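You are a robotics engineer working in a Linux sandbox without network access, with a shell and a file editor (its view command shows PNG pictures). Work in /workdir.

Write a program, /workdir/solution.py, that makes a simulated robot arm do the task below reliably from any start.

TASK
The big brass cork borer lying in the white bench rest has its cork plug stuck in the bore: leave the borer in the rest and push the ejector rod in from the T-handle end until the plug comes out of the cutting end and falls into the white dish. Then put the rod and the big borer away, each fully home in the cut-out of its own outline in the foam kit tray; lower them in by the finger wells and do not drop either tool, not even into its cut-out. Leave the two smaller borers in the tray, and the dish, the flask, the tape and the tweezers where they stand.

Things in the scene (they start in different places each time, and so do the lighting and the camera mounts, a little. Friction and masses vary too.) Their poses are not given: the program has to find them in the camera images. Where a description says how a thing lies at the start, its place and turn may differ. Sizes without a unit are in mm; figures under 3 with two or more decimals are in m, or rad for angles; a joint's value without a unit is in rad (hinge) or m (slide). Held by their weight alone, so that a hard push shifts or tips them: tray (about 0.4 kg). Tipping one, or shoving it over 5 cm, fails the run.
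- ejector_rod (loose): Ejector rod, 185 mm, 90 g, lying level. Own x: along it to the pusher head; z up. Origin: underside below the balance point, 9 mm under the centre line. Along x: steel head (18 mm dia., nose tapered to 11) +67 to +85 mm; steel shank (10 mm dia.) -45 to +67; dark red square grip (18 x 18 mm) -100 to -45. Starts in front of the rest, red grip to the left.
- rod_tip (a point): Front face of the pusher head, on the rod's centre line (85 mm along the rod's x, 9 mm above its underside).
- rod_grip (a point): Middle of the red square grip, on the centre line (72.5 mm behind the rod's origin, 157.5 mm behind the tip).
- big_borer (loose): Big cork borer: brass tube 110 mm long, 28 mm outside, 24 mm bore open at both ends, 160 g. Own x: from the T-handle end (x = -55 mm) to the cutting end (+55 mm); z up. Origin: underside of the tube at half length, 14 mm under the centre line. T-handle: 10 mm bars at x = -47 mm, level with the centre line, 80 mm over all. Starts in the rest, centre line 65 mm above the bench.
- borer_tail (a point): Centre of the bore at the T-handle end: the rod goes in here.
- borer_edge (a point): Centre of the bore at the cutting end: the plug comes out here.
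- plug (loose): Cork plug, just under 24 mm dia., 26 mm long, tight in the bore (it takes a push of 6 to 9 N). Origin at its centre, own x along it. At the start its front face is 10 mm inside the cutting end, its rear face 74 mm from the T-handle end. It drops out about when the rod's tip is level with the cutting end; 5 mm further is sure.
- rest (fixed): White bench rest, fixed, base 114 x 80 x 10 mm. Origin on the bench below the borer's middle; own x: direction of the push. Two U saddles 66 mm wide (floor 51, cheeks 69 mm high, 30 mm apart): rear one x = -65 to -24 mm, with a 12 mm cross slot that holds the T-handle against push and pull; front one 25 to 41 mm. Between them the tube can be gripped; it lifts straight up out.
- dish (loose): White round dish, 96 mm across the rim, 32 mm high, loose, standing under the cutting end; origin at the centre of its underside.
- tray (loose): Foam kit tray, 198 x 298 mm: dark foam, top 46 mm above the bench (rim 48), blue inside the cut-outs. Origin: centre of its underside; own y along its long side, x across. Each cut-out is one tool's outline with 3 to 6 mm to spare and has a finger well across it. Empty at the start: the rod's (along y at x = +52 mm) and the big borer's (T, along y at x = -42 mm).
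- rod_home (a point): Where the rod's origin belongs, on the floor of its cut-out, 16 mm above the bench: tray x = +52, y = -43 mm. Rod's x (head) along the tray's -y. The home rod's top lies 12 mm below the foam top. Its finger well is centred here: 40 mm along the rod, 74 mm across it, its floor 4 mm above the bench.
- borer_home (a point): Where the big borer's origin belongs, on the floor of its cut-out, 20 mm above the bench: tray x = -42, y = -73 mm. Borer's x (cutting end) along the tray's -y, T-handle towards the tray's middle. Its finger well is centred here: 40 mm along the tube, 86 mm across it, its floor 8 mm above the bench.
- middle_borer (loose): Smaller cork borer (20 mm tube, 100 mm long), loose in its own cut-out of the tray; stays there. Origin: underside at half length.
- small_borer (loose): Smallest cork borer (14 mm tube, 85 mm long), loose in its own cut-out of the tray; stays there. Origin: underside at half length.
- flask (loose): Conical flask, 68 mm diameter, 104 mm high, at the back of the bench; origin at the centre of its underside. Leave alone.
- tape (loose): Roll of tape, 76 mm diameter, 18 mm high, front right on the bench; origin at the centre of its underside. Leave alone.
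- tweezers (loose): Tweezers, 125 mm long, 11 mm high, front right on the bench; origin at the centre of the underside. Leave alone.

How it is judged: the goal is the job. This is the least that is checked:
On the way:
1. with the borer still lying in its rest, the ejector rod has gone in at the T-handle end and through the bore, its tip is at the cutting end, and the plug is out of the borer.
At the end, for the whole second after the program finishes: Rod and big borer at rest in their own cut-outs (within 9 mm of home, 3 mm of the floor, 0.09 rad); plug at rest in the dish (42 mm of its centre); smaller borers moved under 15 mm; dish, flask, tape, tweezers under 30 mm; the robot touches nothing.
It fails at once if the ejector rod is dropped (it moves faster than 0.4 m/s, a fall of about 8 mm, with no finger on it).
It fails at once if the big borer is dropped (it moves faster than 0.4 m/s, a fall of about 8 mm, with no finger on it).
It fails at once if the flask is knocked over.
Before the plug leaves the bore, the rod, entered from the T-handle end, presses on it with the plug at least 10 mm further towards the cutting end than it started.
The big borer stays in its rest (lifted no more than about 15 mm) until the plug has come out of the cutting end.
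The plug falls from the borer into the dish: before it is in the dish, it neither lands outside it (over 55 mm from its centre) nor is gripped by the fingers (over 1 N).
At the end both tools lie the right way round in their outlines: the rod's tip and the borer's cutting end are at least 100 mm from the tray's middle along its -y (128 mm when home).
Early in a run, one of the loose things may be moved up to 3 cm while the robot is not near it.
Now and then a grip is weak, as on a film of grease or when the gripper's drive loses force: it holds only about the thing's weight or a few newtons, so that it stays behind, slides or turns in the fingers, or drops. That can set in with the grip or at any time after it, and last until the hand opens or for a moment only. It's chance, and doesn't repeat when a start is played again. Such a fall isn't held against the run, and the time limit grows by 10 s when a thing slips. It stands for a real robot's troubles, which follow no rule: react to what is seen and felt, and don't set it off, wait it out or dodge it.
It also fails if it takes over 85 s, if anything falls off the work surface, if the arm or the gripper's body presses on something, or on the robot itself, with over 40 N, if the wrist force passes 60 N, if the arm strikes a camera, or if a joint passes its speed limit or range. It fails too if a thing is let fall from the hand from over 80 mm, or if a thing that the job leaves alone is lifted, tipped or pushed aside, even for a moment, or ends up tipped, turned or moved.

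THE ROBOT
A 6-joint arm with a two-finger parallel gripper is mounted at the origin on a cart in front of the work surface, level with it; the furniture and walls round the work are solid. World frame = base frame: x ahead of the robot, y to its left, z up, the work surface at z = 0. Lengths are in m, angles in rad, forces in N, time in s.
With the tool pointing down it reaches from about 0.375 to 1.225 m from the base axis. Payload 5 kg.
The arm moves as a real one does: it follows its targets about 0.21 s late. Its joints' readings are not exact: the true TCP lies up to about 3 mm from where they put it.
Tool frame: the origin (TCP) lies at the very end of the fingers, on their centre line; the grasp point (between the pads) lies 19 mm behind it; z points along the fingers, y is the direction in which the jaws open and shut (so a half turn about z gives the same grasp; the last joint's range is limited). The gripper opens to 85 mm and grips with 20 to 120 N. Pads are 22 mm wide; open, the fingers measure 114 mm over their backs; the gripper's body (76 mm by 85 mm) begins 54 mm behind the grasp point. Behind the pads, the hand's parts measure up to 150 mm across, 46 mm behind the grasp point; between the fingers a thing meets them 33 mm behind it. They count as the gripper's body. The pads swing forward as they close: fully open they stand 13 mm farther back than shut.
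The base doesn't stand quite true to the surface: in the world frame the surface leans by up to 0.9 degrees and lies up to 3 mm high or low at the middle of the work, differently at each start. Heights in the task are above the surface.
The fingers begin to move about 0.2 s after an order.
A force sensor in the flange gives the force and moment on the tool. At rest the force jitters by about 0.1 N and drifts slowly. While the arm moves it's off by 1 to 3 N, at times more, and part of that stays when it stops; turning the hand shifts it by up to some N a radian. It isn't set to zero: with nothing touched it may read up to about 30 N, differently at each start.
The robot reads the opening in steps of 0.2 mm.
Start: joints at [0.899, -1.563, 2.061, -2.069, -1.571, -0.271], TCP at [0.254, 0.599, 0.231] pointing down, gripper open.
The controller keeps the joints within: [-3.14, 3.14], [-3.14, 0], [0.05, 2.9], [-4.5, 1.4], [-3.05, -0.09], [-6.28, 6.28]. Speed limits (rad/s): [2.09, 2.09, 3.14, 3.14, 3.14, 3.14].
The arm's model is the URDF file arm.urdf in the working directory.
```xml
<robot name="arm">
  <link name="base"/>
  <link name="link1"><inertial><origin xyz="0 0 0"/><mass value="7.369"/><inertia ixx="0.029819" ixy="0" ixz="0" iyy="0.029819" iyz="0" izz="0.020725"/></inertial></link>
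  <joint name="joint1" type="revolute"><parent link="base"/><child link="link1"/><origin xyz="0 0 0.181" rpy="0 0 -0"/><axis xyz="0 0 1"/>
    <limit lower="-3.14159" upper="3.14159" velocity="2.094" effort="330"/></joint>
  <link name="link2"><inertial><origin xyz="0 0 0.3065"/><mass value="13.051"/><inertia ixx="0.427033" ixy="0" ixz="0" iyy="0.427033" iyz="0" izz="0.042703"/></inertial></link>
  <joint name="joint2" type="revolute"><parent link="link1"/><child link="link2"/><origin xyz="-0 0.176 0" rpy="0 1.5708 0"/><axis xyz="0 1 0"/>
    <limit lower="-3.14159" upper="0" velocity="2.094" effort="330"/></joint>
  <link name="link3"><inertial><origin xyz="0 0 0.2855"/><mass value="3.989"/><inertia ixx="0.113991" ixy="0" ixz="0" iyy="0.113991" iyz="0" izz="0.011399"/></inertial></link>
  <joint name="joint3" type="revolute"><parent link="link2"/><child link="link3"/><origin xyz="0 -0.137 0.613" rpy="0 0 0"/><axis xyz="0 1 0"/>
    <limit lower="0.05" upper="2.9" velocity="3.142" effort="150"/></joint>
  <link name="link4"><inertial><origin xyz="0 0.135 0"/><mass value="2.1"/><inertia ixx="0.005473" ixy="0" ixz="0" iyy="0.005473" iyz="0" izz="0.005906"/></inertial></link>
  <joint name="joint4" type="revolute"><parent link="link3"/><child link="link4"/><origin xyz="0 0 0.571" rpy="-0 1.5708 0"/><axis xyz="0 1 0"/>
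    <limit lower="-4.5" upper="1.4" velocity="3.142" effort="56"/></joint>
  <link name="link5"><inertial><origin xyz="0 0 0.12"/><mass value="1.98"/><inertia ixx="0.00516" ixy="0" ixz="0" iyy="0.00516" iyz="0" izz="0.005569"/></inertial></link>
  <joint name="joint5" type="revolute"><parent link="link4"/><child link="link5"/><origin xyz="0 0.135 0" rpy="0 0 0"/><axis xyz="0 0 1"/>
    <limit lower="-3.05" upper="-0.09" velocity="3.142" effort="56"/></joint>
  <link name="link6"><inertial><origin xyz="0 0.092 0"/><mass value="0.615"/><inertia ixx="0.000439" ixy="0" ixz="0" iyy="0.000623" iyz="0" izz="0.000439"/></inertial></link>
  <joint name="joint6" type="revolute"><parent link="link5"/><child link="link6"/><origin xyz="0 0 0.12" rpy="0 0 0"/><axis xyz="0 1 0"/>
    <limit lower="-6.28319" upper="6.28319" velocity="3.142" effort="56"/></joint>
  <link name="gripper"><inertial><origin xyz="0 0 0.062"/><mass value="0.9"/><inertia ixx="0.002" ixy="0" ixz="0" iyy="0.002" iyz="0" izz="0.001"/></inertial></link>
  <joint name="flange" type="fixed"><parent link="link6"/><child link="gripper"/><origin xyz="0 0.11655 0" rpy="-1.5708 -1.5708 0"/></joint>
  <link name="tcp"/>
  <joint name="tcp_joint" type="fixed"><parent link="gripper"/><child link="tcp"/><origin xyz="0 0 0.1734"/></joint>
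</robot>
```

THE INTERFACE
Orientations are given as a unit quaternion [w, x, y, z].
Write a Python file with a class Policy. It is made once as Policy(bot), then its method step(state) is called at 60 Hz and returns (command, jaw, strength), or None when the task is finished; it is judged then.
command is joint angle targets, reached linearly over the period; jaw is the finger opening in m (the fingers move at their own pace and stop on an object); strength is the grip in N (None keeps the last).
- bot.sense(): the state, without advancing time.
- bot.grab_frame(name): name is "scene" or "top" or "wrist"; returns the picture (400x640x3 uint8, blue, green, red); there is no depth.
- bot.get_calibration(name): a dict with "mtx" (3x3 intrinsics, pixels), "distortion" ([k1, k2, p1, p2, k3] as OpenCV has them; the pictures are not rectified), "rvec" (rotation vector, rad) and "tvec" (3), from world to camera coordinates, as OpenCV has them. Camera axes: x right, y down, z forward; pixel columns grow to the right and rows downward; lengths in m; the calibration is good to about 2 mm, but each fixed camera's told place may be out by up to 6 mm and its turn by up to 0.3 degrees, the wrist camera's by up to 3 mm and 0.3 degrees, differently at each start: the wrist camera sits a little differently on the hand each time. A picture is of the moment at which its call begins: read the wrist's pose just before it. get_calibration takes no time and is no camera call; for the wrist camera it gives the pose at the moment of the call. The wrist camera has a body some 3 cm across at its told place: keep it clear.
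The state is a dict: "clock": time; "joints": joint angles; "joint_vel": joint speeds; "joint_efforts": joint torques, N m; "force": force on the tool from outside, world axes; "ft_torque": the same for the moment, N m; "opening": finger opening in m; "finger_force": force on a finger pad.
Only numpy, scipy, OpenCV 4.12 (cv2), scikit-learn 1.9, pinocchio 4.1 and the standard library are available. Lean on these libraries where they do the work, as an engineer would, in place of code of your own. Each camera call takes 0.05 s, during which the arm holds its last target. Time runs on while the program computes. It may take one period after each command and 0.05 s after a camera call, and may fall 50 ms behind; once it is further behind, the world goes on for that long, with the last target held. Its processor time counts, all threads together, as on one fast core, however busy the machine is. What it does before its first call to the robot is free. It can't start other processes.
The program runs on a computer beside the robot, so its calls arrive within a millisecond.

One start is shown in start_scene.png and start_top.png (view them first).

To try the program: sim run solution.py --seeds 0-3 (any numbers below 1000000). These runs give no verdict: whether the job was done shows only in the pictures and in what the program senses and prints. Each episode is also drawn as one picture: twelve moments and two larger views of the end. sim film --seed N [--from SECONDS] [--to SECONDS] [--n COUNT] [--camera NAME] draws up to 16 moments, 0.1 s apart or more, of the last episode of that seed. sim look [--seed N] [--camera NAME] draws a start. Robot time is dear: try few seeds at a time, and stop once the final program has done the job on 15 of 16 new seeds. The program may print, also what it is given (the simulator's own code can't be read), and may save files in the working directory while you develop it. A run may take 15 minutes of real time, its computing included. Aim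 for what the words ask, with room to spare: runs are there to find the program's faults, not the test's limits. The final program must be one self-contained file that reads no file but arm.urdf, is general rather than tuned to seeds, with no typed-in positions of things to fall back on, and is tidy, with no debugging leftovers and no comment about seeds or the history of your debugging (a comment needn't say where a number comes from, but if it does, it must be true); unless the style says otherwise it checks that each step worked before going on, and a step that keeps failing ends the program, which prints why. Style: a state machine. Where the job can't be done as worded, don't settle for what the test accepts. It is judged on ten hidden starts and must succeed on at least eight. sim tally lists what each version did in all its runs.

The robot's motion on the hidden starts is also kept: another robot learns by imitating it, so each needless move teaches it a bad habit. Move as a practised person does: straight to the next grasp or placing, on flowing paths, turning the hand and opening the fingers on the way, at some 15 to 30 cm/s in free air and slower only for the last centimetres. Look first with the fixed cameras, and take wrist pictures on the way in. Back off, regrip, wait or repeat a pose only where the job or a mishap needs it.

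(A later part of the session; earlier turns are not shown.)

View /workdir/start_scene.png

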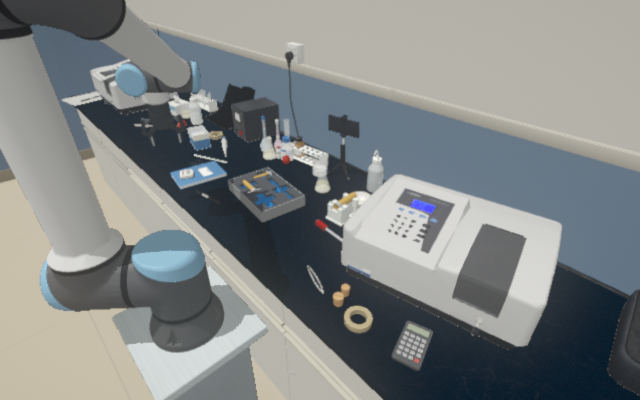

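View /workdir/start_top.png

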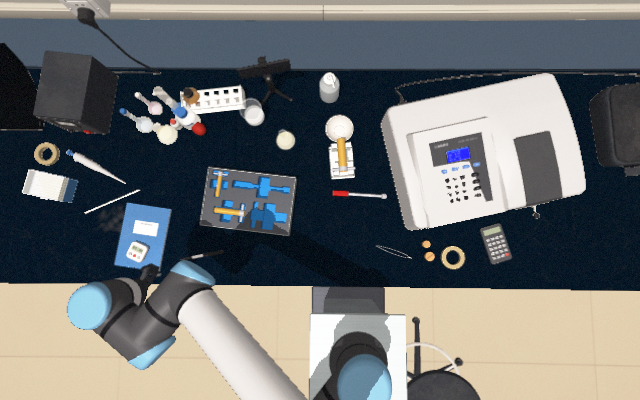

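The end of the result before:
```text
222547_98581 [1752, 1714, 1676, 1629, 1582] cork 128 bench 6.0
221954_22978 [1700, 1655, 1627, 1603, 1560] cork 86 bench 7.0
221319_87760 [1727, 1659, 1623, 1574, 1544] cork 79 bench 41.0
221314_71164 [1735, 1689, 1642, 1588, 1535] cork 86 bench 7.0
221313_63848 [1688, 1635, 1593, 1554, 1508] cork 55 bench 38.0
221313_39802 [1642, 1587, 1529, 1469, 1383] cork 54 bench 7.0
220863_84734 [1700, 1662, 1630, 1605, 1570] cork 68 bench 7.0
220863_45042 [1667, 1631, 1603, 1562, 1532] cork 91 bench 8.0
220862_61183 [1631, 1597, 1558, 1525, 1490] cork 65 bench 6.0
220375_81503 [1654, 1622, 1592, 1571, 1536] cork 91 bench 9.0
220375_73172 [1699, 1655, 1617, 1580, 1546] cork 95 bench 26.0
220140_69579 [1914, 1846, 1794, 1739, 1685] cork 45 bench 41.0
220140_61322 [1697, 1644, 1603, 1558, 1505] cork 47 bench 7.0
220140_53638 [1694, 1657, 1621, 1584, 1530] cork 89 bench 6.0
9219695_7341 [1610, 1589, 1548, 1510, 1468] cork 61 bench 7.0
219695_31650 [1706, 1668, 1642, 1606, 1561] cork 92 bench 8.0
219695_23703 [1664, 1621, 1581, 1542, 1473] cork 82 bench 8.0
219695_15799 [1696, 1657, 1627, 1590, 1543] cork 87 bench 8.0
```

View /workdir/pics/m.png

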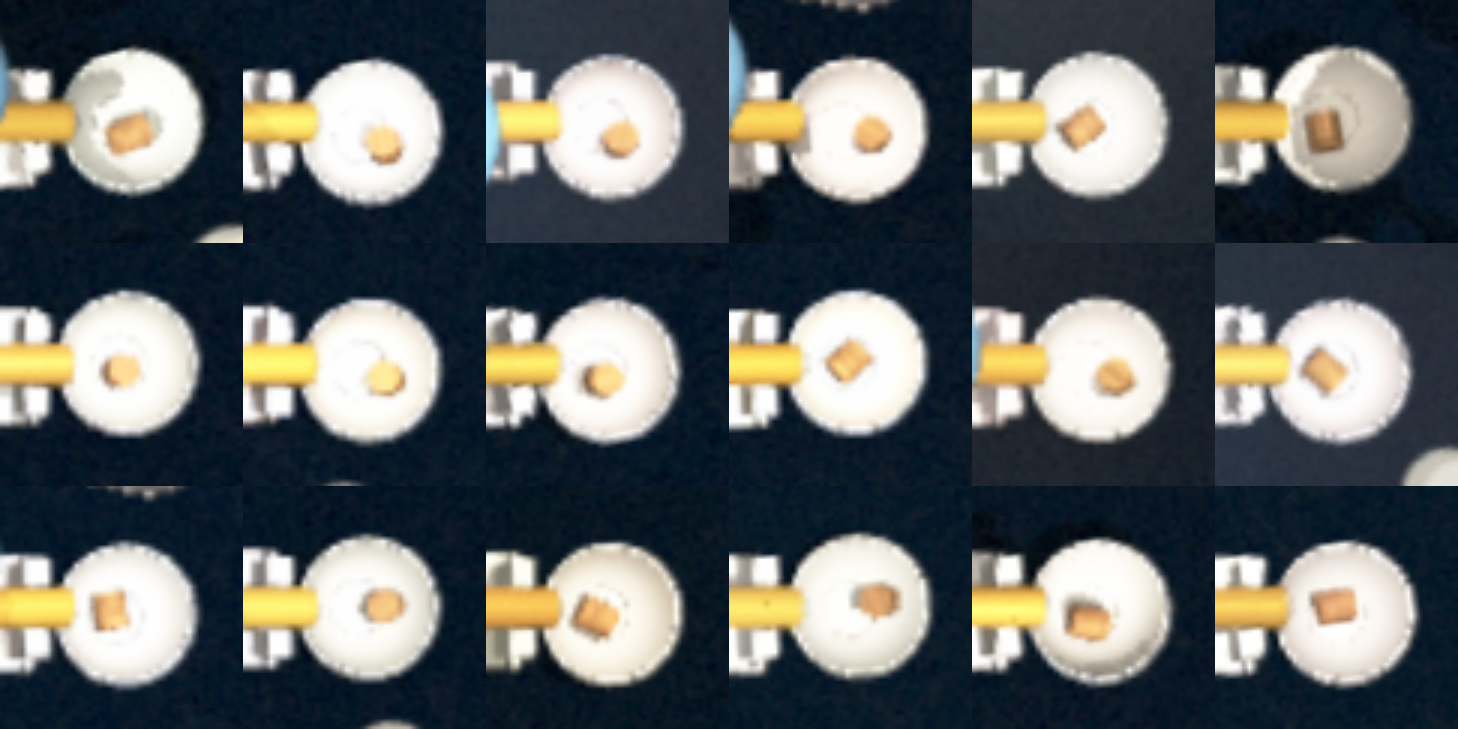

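```bash
cd /workdir && sed -i 's/plan.min(axis=-1) > 120/plan.min(axis=-1) > 95/' solution.py && md5sum solution.py && time sim run solution.py --seeds 200-203 && python -m dev.ends 200 201 202 203
```

View /workdir/pics/m.png

```text
739df4c15aa3e2b8765ed07c5ff01cdf  solution.py
seed 200: ran (25.05 s, 0.08 s of it while the program computed)
  peaks (forces smoothed over 0.04 s; joint_speed as a share of its limit): {'wrist_N': 10.3, 'joint_speed': 0.59}
  printed:
    Done at 23.8 s: plug in the dish, rod and borer home.
seed 201: ran (26.82 s, 0.11 s of it while the program computed)
  peaks (forces smoothed over 0.04 s; joint_speed as a share of its limit): {'wrist_N': 12.35, 'joint_speed': 0.58}
  printed:
    Done at 25.5 s: plug in the dish, rod and borer home.
seed 202: ran (25.59 s, 0.07 s of it while the program computed)
  peaks (forces smoothed over 0.04 s; joint_speed as a share of its limit): {'wrist_N': 14.39, 'joint_speed': 0.59}
  printed:
    Done at 24.3 s: plug in the dish, rod and borer home.
seed 203: ran (25.92 s, 0.12 s of it while the program computed)
  peaks (forces smoothed over 0.04 s; joint_speed as a share of its limit): {'wrist_N': 11.31, 'joint_speed': 0.59}
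  printed:
    Done at 24.6 s: plug in the dish, rod and borer home.
seed 200 drawn, picture: /workdir/pics/film_51_200.png
seed 201 drawn, picture: /workdir/pics/film_51_201.png
seed 202 drawn, picture: /workdir/pics/film_51_202.png
seed 203 drawn, picture: /workdir/pics/film_51_203.png
4 run

real	3m47.648s
user	0m0.080s
sys	0m0.025s
```

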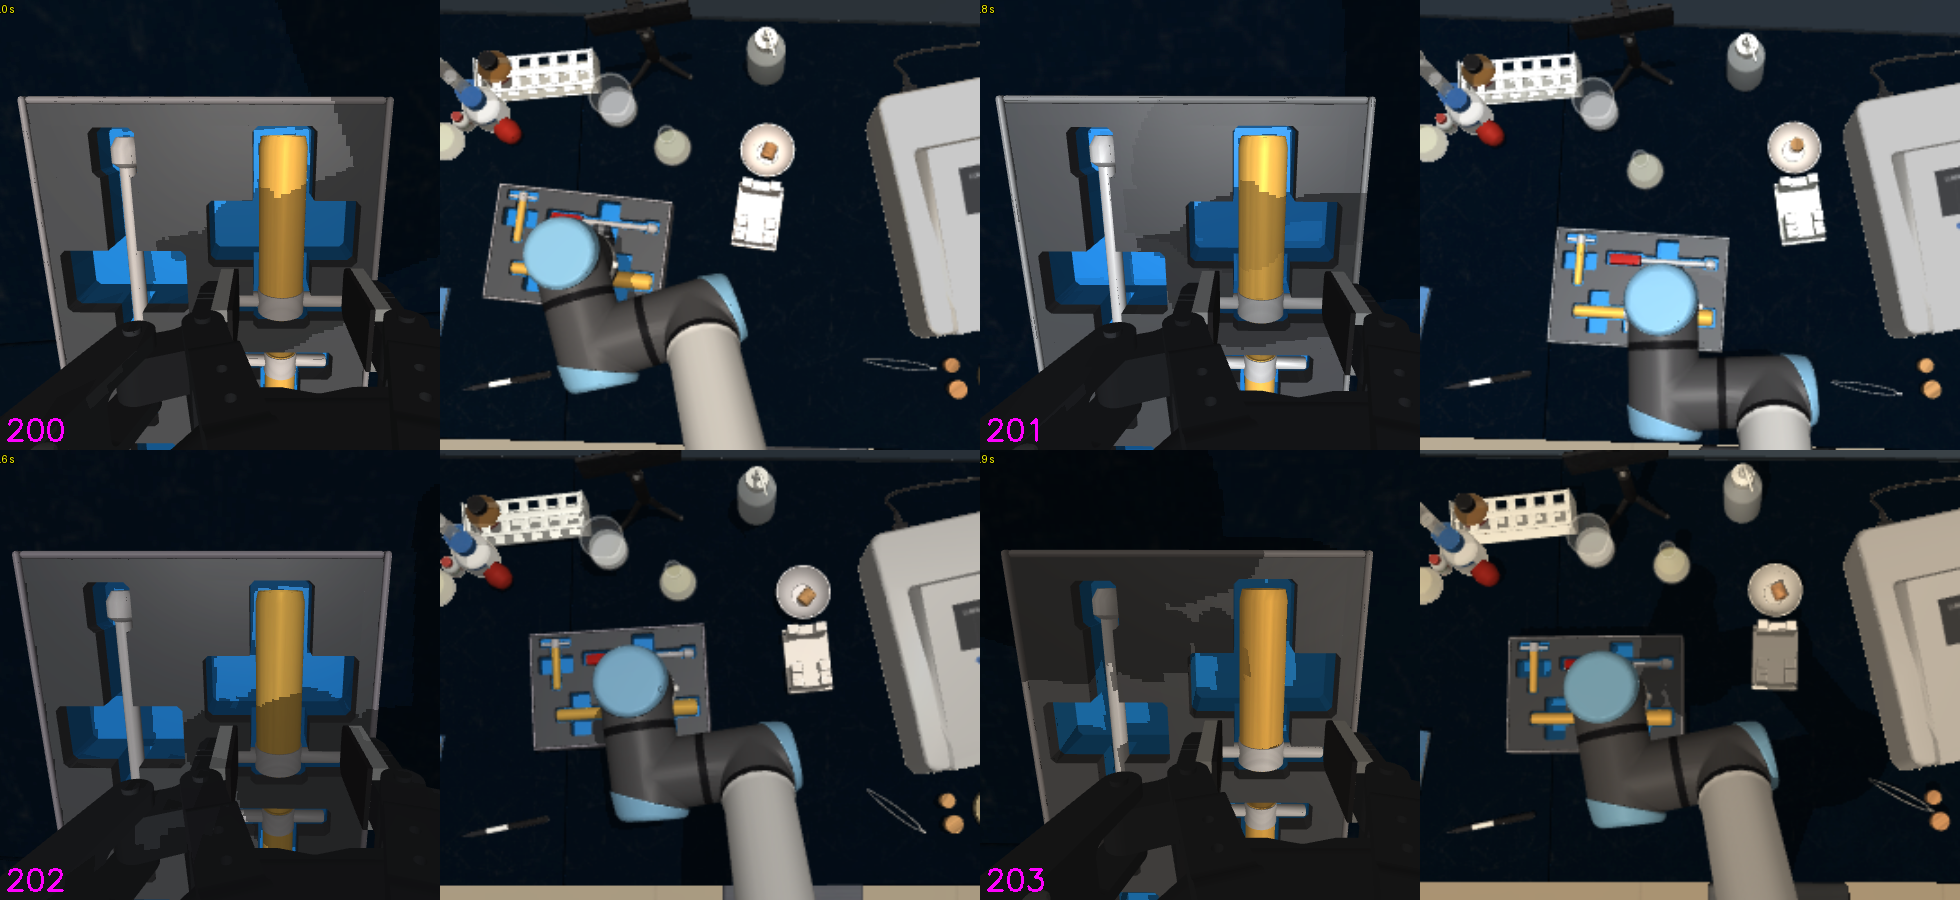

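```bash
cd /workdir && sim run solution.py --seeds 204-207 && python -m dev.ends 204 205 206 207
```

View /workdir/pics/m.png

```text
seed 204: ran (29.0 s, 0.07 s of it while the program computed)
  peaks (forces smoothed over 0.04 s; joint_speed as a share of its limit): {'wrist_N': 14.91, 'joint_speed': 0.6}
  printed:
    4.4 s, PUSH: the rod has moved in the fingers
    Done at 27.7 s: plug in the dish, rod and borer home.
seed 205: ran (24.8 s, 0.08 s of it while the program computed)
  peaks (forces smoothed over 0.04 s; joint_speed as a share of its limit): {'wrist_N': 12.64, 'joint_speed': 0.59}
  printed:
    Done at 23.5 s: plug in the dish, rod and borer home.
seed 206: stopped at 3.57 s: the force at the wrist passed 60 N (3.57 s, 0.12 s of it while the program computed)
  peaks (forces smoothed over 0.04 s; joint_speed as a share of its limit): {'wrist_N': 61.52, 'joint_speed': 0.31}
seed 207: ran (30.42 s, 0.29 s of it while the program computed)
  peaks (forces smoothed over 0.04 s; joint_speed as a share of its limit): {'wrist_N': 11.25, 'joint_speed': 0.6}
  printed:
    4.4 s, PUSH: the rod has moved in the fingers
    Done at 29.1 s: plug in the dish, rod and borer home.
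seed 204 drawn, picture: /workdir/pics/film_55_204.png
seed 205 drawn, picture: /workdir/pics/film_55_205.png
seed 206 drawn, picture: /workdir/pics/film_55_206.png
seed 207 drawn, picture: /workdir/pics/film_55_207.png
4 run
```

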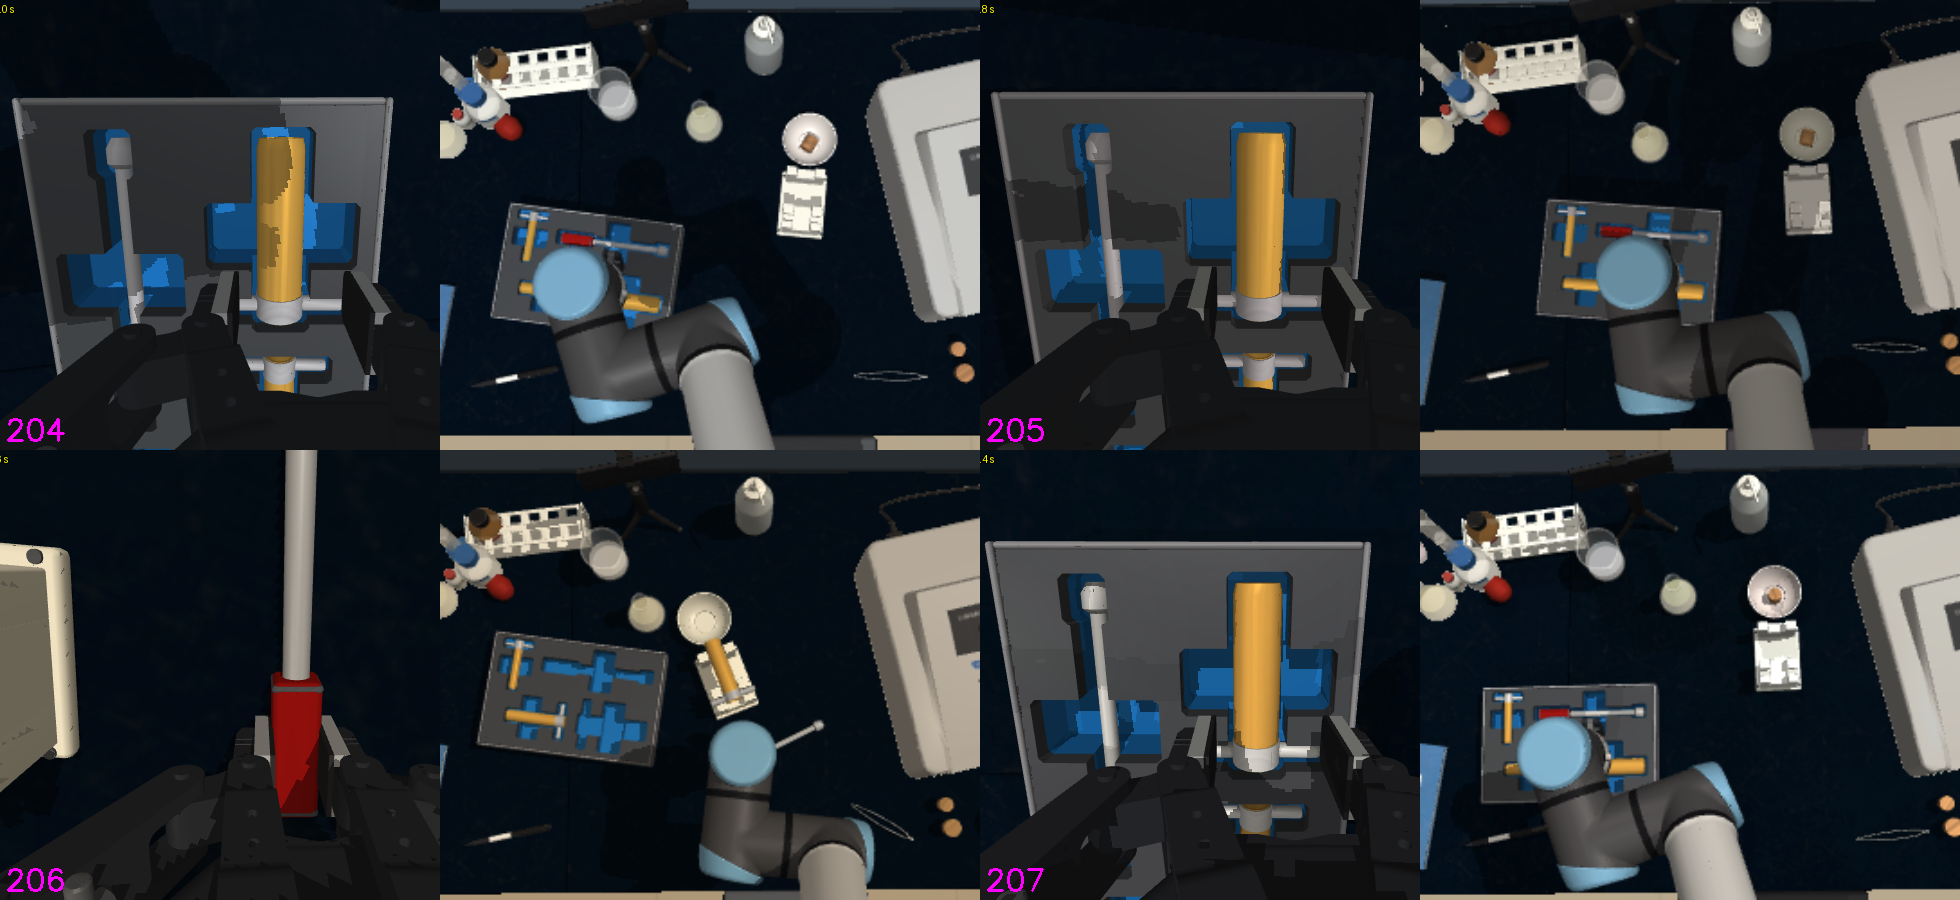

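```bash
cd /workdir && sim run dev/dbg.py --seeds 204,206,207 | grep -v drawn
```

```text
seed 204: ran (25.94 s, 0.07 s of it while the program computed)
  peaks (forces smoothed over 0.04 s; joint_speed as a share of its limit): {'wrist_N': 10.73, 'joint_speed': 0.64}
  printed:
    0.00 survey rod sc 
    /workdir/data/run_1799223326_94130
    0.19 pick rod sc 
      grasp [535.15  58.78   9.14] [-1.52  0.02 -0.26] bench 2.7
    3.83 push rod sc [ 0.06  0.86 -1.5   1.08 -0.95 -0.48  2.79  2.48  3.75]
      rest [639.93  35.21  53.23] -92.76205126817217 top [-0.62  3.95  0.55 -6.85 -3.09  9.88 -0.02]
    8.79 withdraw rod sc 
    9.82 set_down rod sc 
      9.89 inhand [ 0.    0.11  0.   22.95  4.65]
      9.89 inhand [-0.71  0.06 -0.82 51.79  1.64]
      touch dz 0.62
    13.06 pick rod sc 
      grasp [512.88 -19.54   3.33] [-1.22  0.    0.  ] bench 2.4
    14.34 stow rod sc 
      touch dz 1.19
    18.14 pick borer sc 
      borer in rest frame [ 9.51 -0.04 -0.23] -1.0458502934639244
      grasp [646.41  34.56  54.97] [-0.09  0.    0.  ] bench 2.0
    20.48 stow borer sc 
      touch dz 0.26
    Done at 24.6 s: plug in the dish, rod and borer home.
seed 206: stopped at 3.53 s: the force at the wrist passed 60 N (3.53 s, 0.12 s of it while the program computed)
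  peaks (forces smoothed over 0.04 s; joint_speed as a share of its limit): {'wrist_N': 67.17, 'joint_speed': 0.31}
  printed:
    0.00 survey rod sc 
    /workdir/data/run_1799223325_1859
    0.24 pick rod sc 
      grasp [458.61 126.37  -5.05] [-1.12  0.01 -0.01] bench -6.6
seed 207: ran (25.47 s, 0.12 s of it while the program computed)
  peaks (forces smoothed over 0.04 s; joint_speed as a share of its limit): {'wrist_N': 11.22, 'joint_speed': 0.59}
  printed:
    0.00 survey rod sc 
    /workdir/data/run_1799223326_10262
    0.23 pick rod sc 
      grasp [561.88 174.35   4.4 ] [-1.83 -0.    0.01] bench 2.9
    3.97 push rod sc [ 1.08  2.69  0.64 -0.72  1.17 -0.56  2.86 -3.96 13.79]
      rest [655.16  56.75  53.1 ] 21.089773218149976 top [-0.75 -1.47  2.    1.02 -1.13  4.18  1.69]
    9.03 withdraw rod sc 
    10.07 set_down rod sc 
      touch dz 1.20
    12.67 pick rod sc 
      grasp [526.45 107.22   4.13] [-1.64 -0.    0.02] bench 3.2
    13.95 stow rod sc 
      15.75 inhand [ 4.89  0.03 -0.33 -4.97 -0.22]
      touch dz 0.09
    17.58 pick borer sc 
      borer in rest frame [ 0.91  0.37 -0.59] 0.7246674626077101
      grasp [653.09  57.07  54.54] [ 0.02 -0.    0.02] bench 1.5
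    19.97 stow borer sc 
      touch dz -0.08
    Done at 24.2 s: plug in the dish, rod and borer home.
3 run
```

```bash
cd /workdir && python - <<E
from dev.replay import *
for n,o in (('_1859','pics/m.png'),('94130','pics/m2.png')):
    L,P=load(n)
    for i,p in enumerate(P):
        s=scene(p)
        if p[1]['clock']<4: print(i,p[0],'%.2f'%p[1]['clock'],p[4],'mount',s.mean[:6]*1e3,'bench',s.mean[6:9]*1e3,'z',np.array([s.pose(x)[2,3] for x in (S.TRAY,S.ROD,S.BORER)])*1e3-[0,0,51],'rod',s.mean[14:16]*1e3,'tray',s.mean[9:11]*1e3,'lag %.1f'%(s.mean[30]*1e3),'top',s.mean[24:30]*1e3)
    sheet(P,0.5,3.9,cols=3,k=1,out=o)
E
```

View /workdir/pics/m.png

View /workdir/pics/m2.png

```text
0 top 0.00 survey mount [0. 0. 0. 0. 0. 0.] bench [0. 0. 0.] z [  0.   0. -51.] rod [0. 0.] tray [0. 0.] lag 4.0 top [0. 0. 0. 0. 0. 0.]
1 wrist 0.05 survey mount [0. 0. 0. 0. 0. 0.] bench [0. 0. 0.] z [0. 0. 0.] rod [470.45  54.  ] tray [567.21 411.83] lag 4.0 top [0. 0. 0. 0. 0. 0.]
2 wrist 0.26 pick mount [-0.29  2.02 -0.82 -0.95 -0.22  0.24] bench [0. 0. 0.] z [0. 0. 0.] rod [470.45  54.  ] tray [567.21 411.83] lag 4.0 top [0. 0. 0. 0. 0. 0.]
3 wrist 0.56 pick mount [-0.29  2.02 -0.82 -0.95 -0.22  0.24] bench [0. 0. 0.] z [0. 0. 0.] rod [470.45  54.  ] tray [567.21 411.83] lag 4.0 top [0. 0. 0. 0. 0. 0.]
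4 wrist 0.86 pick mount [-0.29  2.02 -0.82 -0.95 -0.22  0.24] bench [0. 0. 0.] z [0. 0. 0.] rod [470.45  54.  ] tray [567.21 411.83] lag 4.0 top [0. 0. 0. 0. 0. 0.]
5 wrist 1.16 pick mount [-0.29  2.02 -0.82 -0.95 -0.22  0.24] bench [0. 0. 0.] z [0. 0. 0.] rod [470.45  54.  ] tray [567.21 411.83] lag 4.0 top [0. 0. 0. 0. 0. 0.]
6 wrist 1.46 pick mount [-0.29  2.02 -0.82 -0.95 -0.22  0.24] bench [0. 0. 0.] z [0. 0. 0.] rod [470.45  54.  ] tray [567.21 411.83] lag 4.0 top [0. 0. 0. 0. 0. 0.]
7 wrist 1.76 pick mount [-0.29  2.02 -0.82 -0.95 -0.22  0.24] bench [0. 0. 0.] z [0. 0. 0.] rod [470.45  54.  ] tray [567.21 411.83] lag 4.0 top [0. 0. 0. 0. 0. 0.]
8 wrist 2.06 pick mount [-0.27  2.03 -0.85 -0.87 -0.45  0.03] bench [-0.26 -4.55 -0.16] z [-1.21  0.4  -0.01] rod [468.21  60.03] tray [569.17 414.22] lag 4.6 top [0. 0. 0. 0. 0. 0.]
9 top 2.14 pick mount [-0.3   2.01 -0.82 -1.14 -0.17  0.25] bench [-2.13 -0.47 -3.16] z [-2.18 -2.32 -1.9 ] rod [468.68  55.67] tray [569.54 414.65] lag 4.2 top [0. 0. 0. 0. 0. 0.]
10 wrist 2.36 pick mount [-0.31  2.04 -0.87 -1.07 -0.47 -0.23] bench [-1.9 -1.4 -5.8] z [-2.09 -2.16 -1.58] rod [469.49  56.15] tray [569.49 415.11] lag 4.9 top [ 0.24  7.56  0.03 -8.66  0.58  1.06]
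11 wrist 2.56 pick mount [-0.43  2.06 -0.89 -1.3   0.2  -0.6 ] bench [ -4.88   9.6  -10.89] z [-2.63 -6.94 -5.04] rod [490.5   60.45] tray [570.   416.09] lag 4.1 top [ 1.78  8.89  3.15 -9.09  1.61  3.78]
0 top 0.00 survey mount [0. 0. 0. 0. 0. 0.] bench [0. 0. 0.] z [  0.   0. -51.] rod [0. 0.] tray [0. 0.] lag 4.0 top [0. 0. 0. 0. 0. 0.]
1 wrist 0.05 survey mount [0. 0. 0. 0. 0. 0.] bench [0. 0. 0.] z [0. 0. 0.] rod [528.04   4.56] tray [523.86 397.57] lag 4.0 top [0. 0. 0. 0. 0. 0.]
2 wrist 0.21 pick mount [ 0.12  0.63 -1.33 -0.02  0.55  0.29] bench [0. 0. 0.] z [0. 0. 0.] rod [528.04   4.56] tray [523.86 397.57] lag 4.0 top [0. 0. 0. 0. 0. 0.]
3 wrist 0.51 pick mount [ 0.12  0.63 -1.33 -0.02  0.55  0.29] bench [0. 0. 0.] z [0. 0. 0.] rod [528.04   4.56] tray [523.86 397.57] lag 4.0 top [0. 0. 0. 0. 0. 0.]
4 wrist 0.82 pick mount [ 0.12  0.63 -1.33 -0.02  0.55  0.29] bench [0. 0. 0.] z [0. 0. 0.] rod [528.04   4.56] tray [523.86 397.57] lag 4.0 top [0. 0. 0. 0. 0. 0.]
5 wrist 1.12 pick mount [ 0.13  0.62 -1.33 -0.14  0.34  0.18] bench [1.87 3.94 3.94] z [3.11 1.49 1.07] rod [528.04   4.56] tray [516.19 403.9 ] lag 5.3 top [0. 0. 0. 0. 0. 0.]
6 wrist 1.43 pick mount [ 0.26  0.7  -1.41  0.68 -0.74  0.64] bench [1.96 4.97 7.51] z [3.67 1.59 0.74] rod [528.04   4.56] tray [515.47 402.88] lag 1.8 top [0. 0. 0. 0. 0. 0.]
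7 wrist 1.74 pick mount [ 0.33  0.7  -1.43  0.74 -1.32  0.71] bench [1.91 3.88 4.72] z [3.17 1.56 1.05] rod [528.04   4.56] tray [515.69 402.13] lag 0.7 top [0. 0. 0. 0. 0. 0.]
8 wrist 2.04 pick mount [ 0.28  0.74 -1.44  1.1  -0.94  0.77] bench [1.39 7.21 6.07] z [3.59 0.64 0.04] rod [528.04   4.56] tray [515.67 402.29] lag 0.7 top [0. 0. 0. 0. 0. 0.]
9 wrist 2.34 pick mount [ 0.23  0.82 -1.49  1.86 -0.84  0.75] bench [1.81 6.74 4.09] z [3.78 1.04 0.68] rod [528.04   4.56] tray [515.87 402.33] lag 0.7 top [0. 0. 0. 0. 0. 0.]
10 top 2.42 pick mount [ 0.22  0.83 -1.5   1.88 -0.83  0.67] bench [1.87 6.53 3.82] z [3.77 1.17 0.79] rod [522.38   7.73] tray [515.88 402.32] lag 0.6 top [0. 0. 0. 0. 0. 0.]
11 wrist 2.56 pick mount [ 0.08  0.84 -1.45  1.02 -0.89 -0.07] bench [3.09 1.21 3.22] z [3.53 3.13 2.73] rod [523.08   7.9 ] tray [515.76 402.14] lag 0.2 top [-0.18  4.11 -1.48 -6.77 -2.66 10.85]
12 wrist 2.77 pick mount [ 0.15  0.8  -1.45  0.79 -1.48  0.36] bench [2.95 1.9  3.41] z [3.59 2.82 2.5 ] rod [538.22 -13.33] tray [515.54 402.67] lag 1.3 top [-0.75  4.02  0.28 -6.85 -3.24  9.54]
13 wrist 3.77 pick mount [ 0.06  0.86 -1.5   1.08 -0.95 -0.48] bench [2.79 2.48 3.75] z [3.6  2.57 2.23] rod [538.18 -13.64] tray [515.75 402.24] lag -0.0 top [-0.62  3.95  0.55 -6.85 -3.09  9.88]
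```

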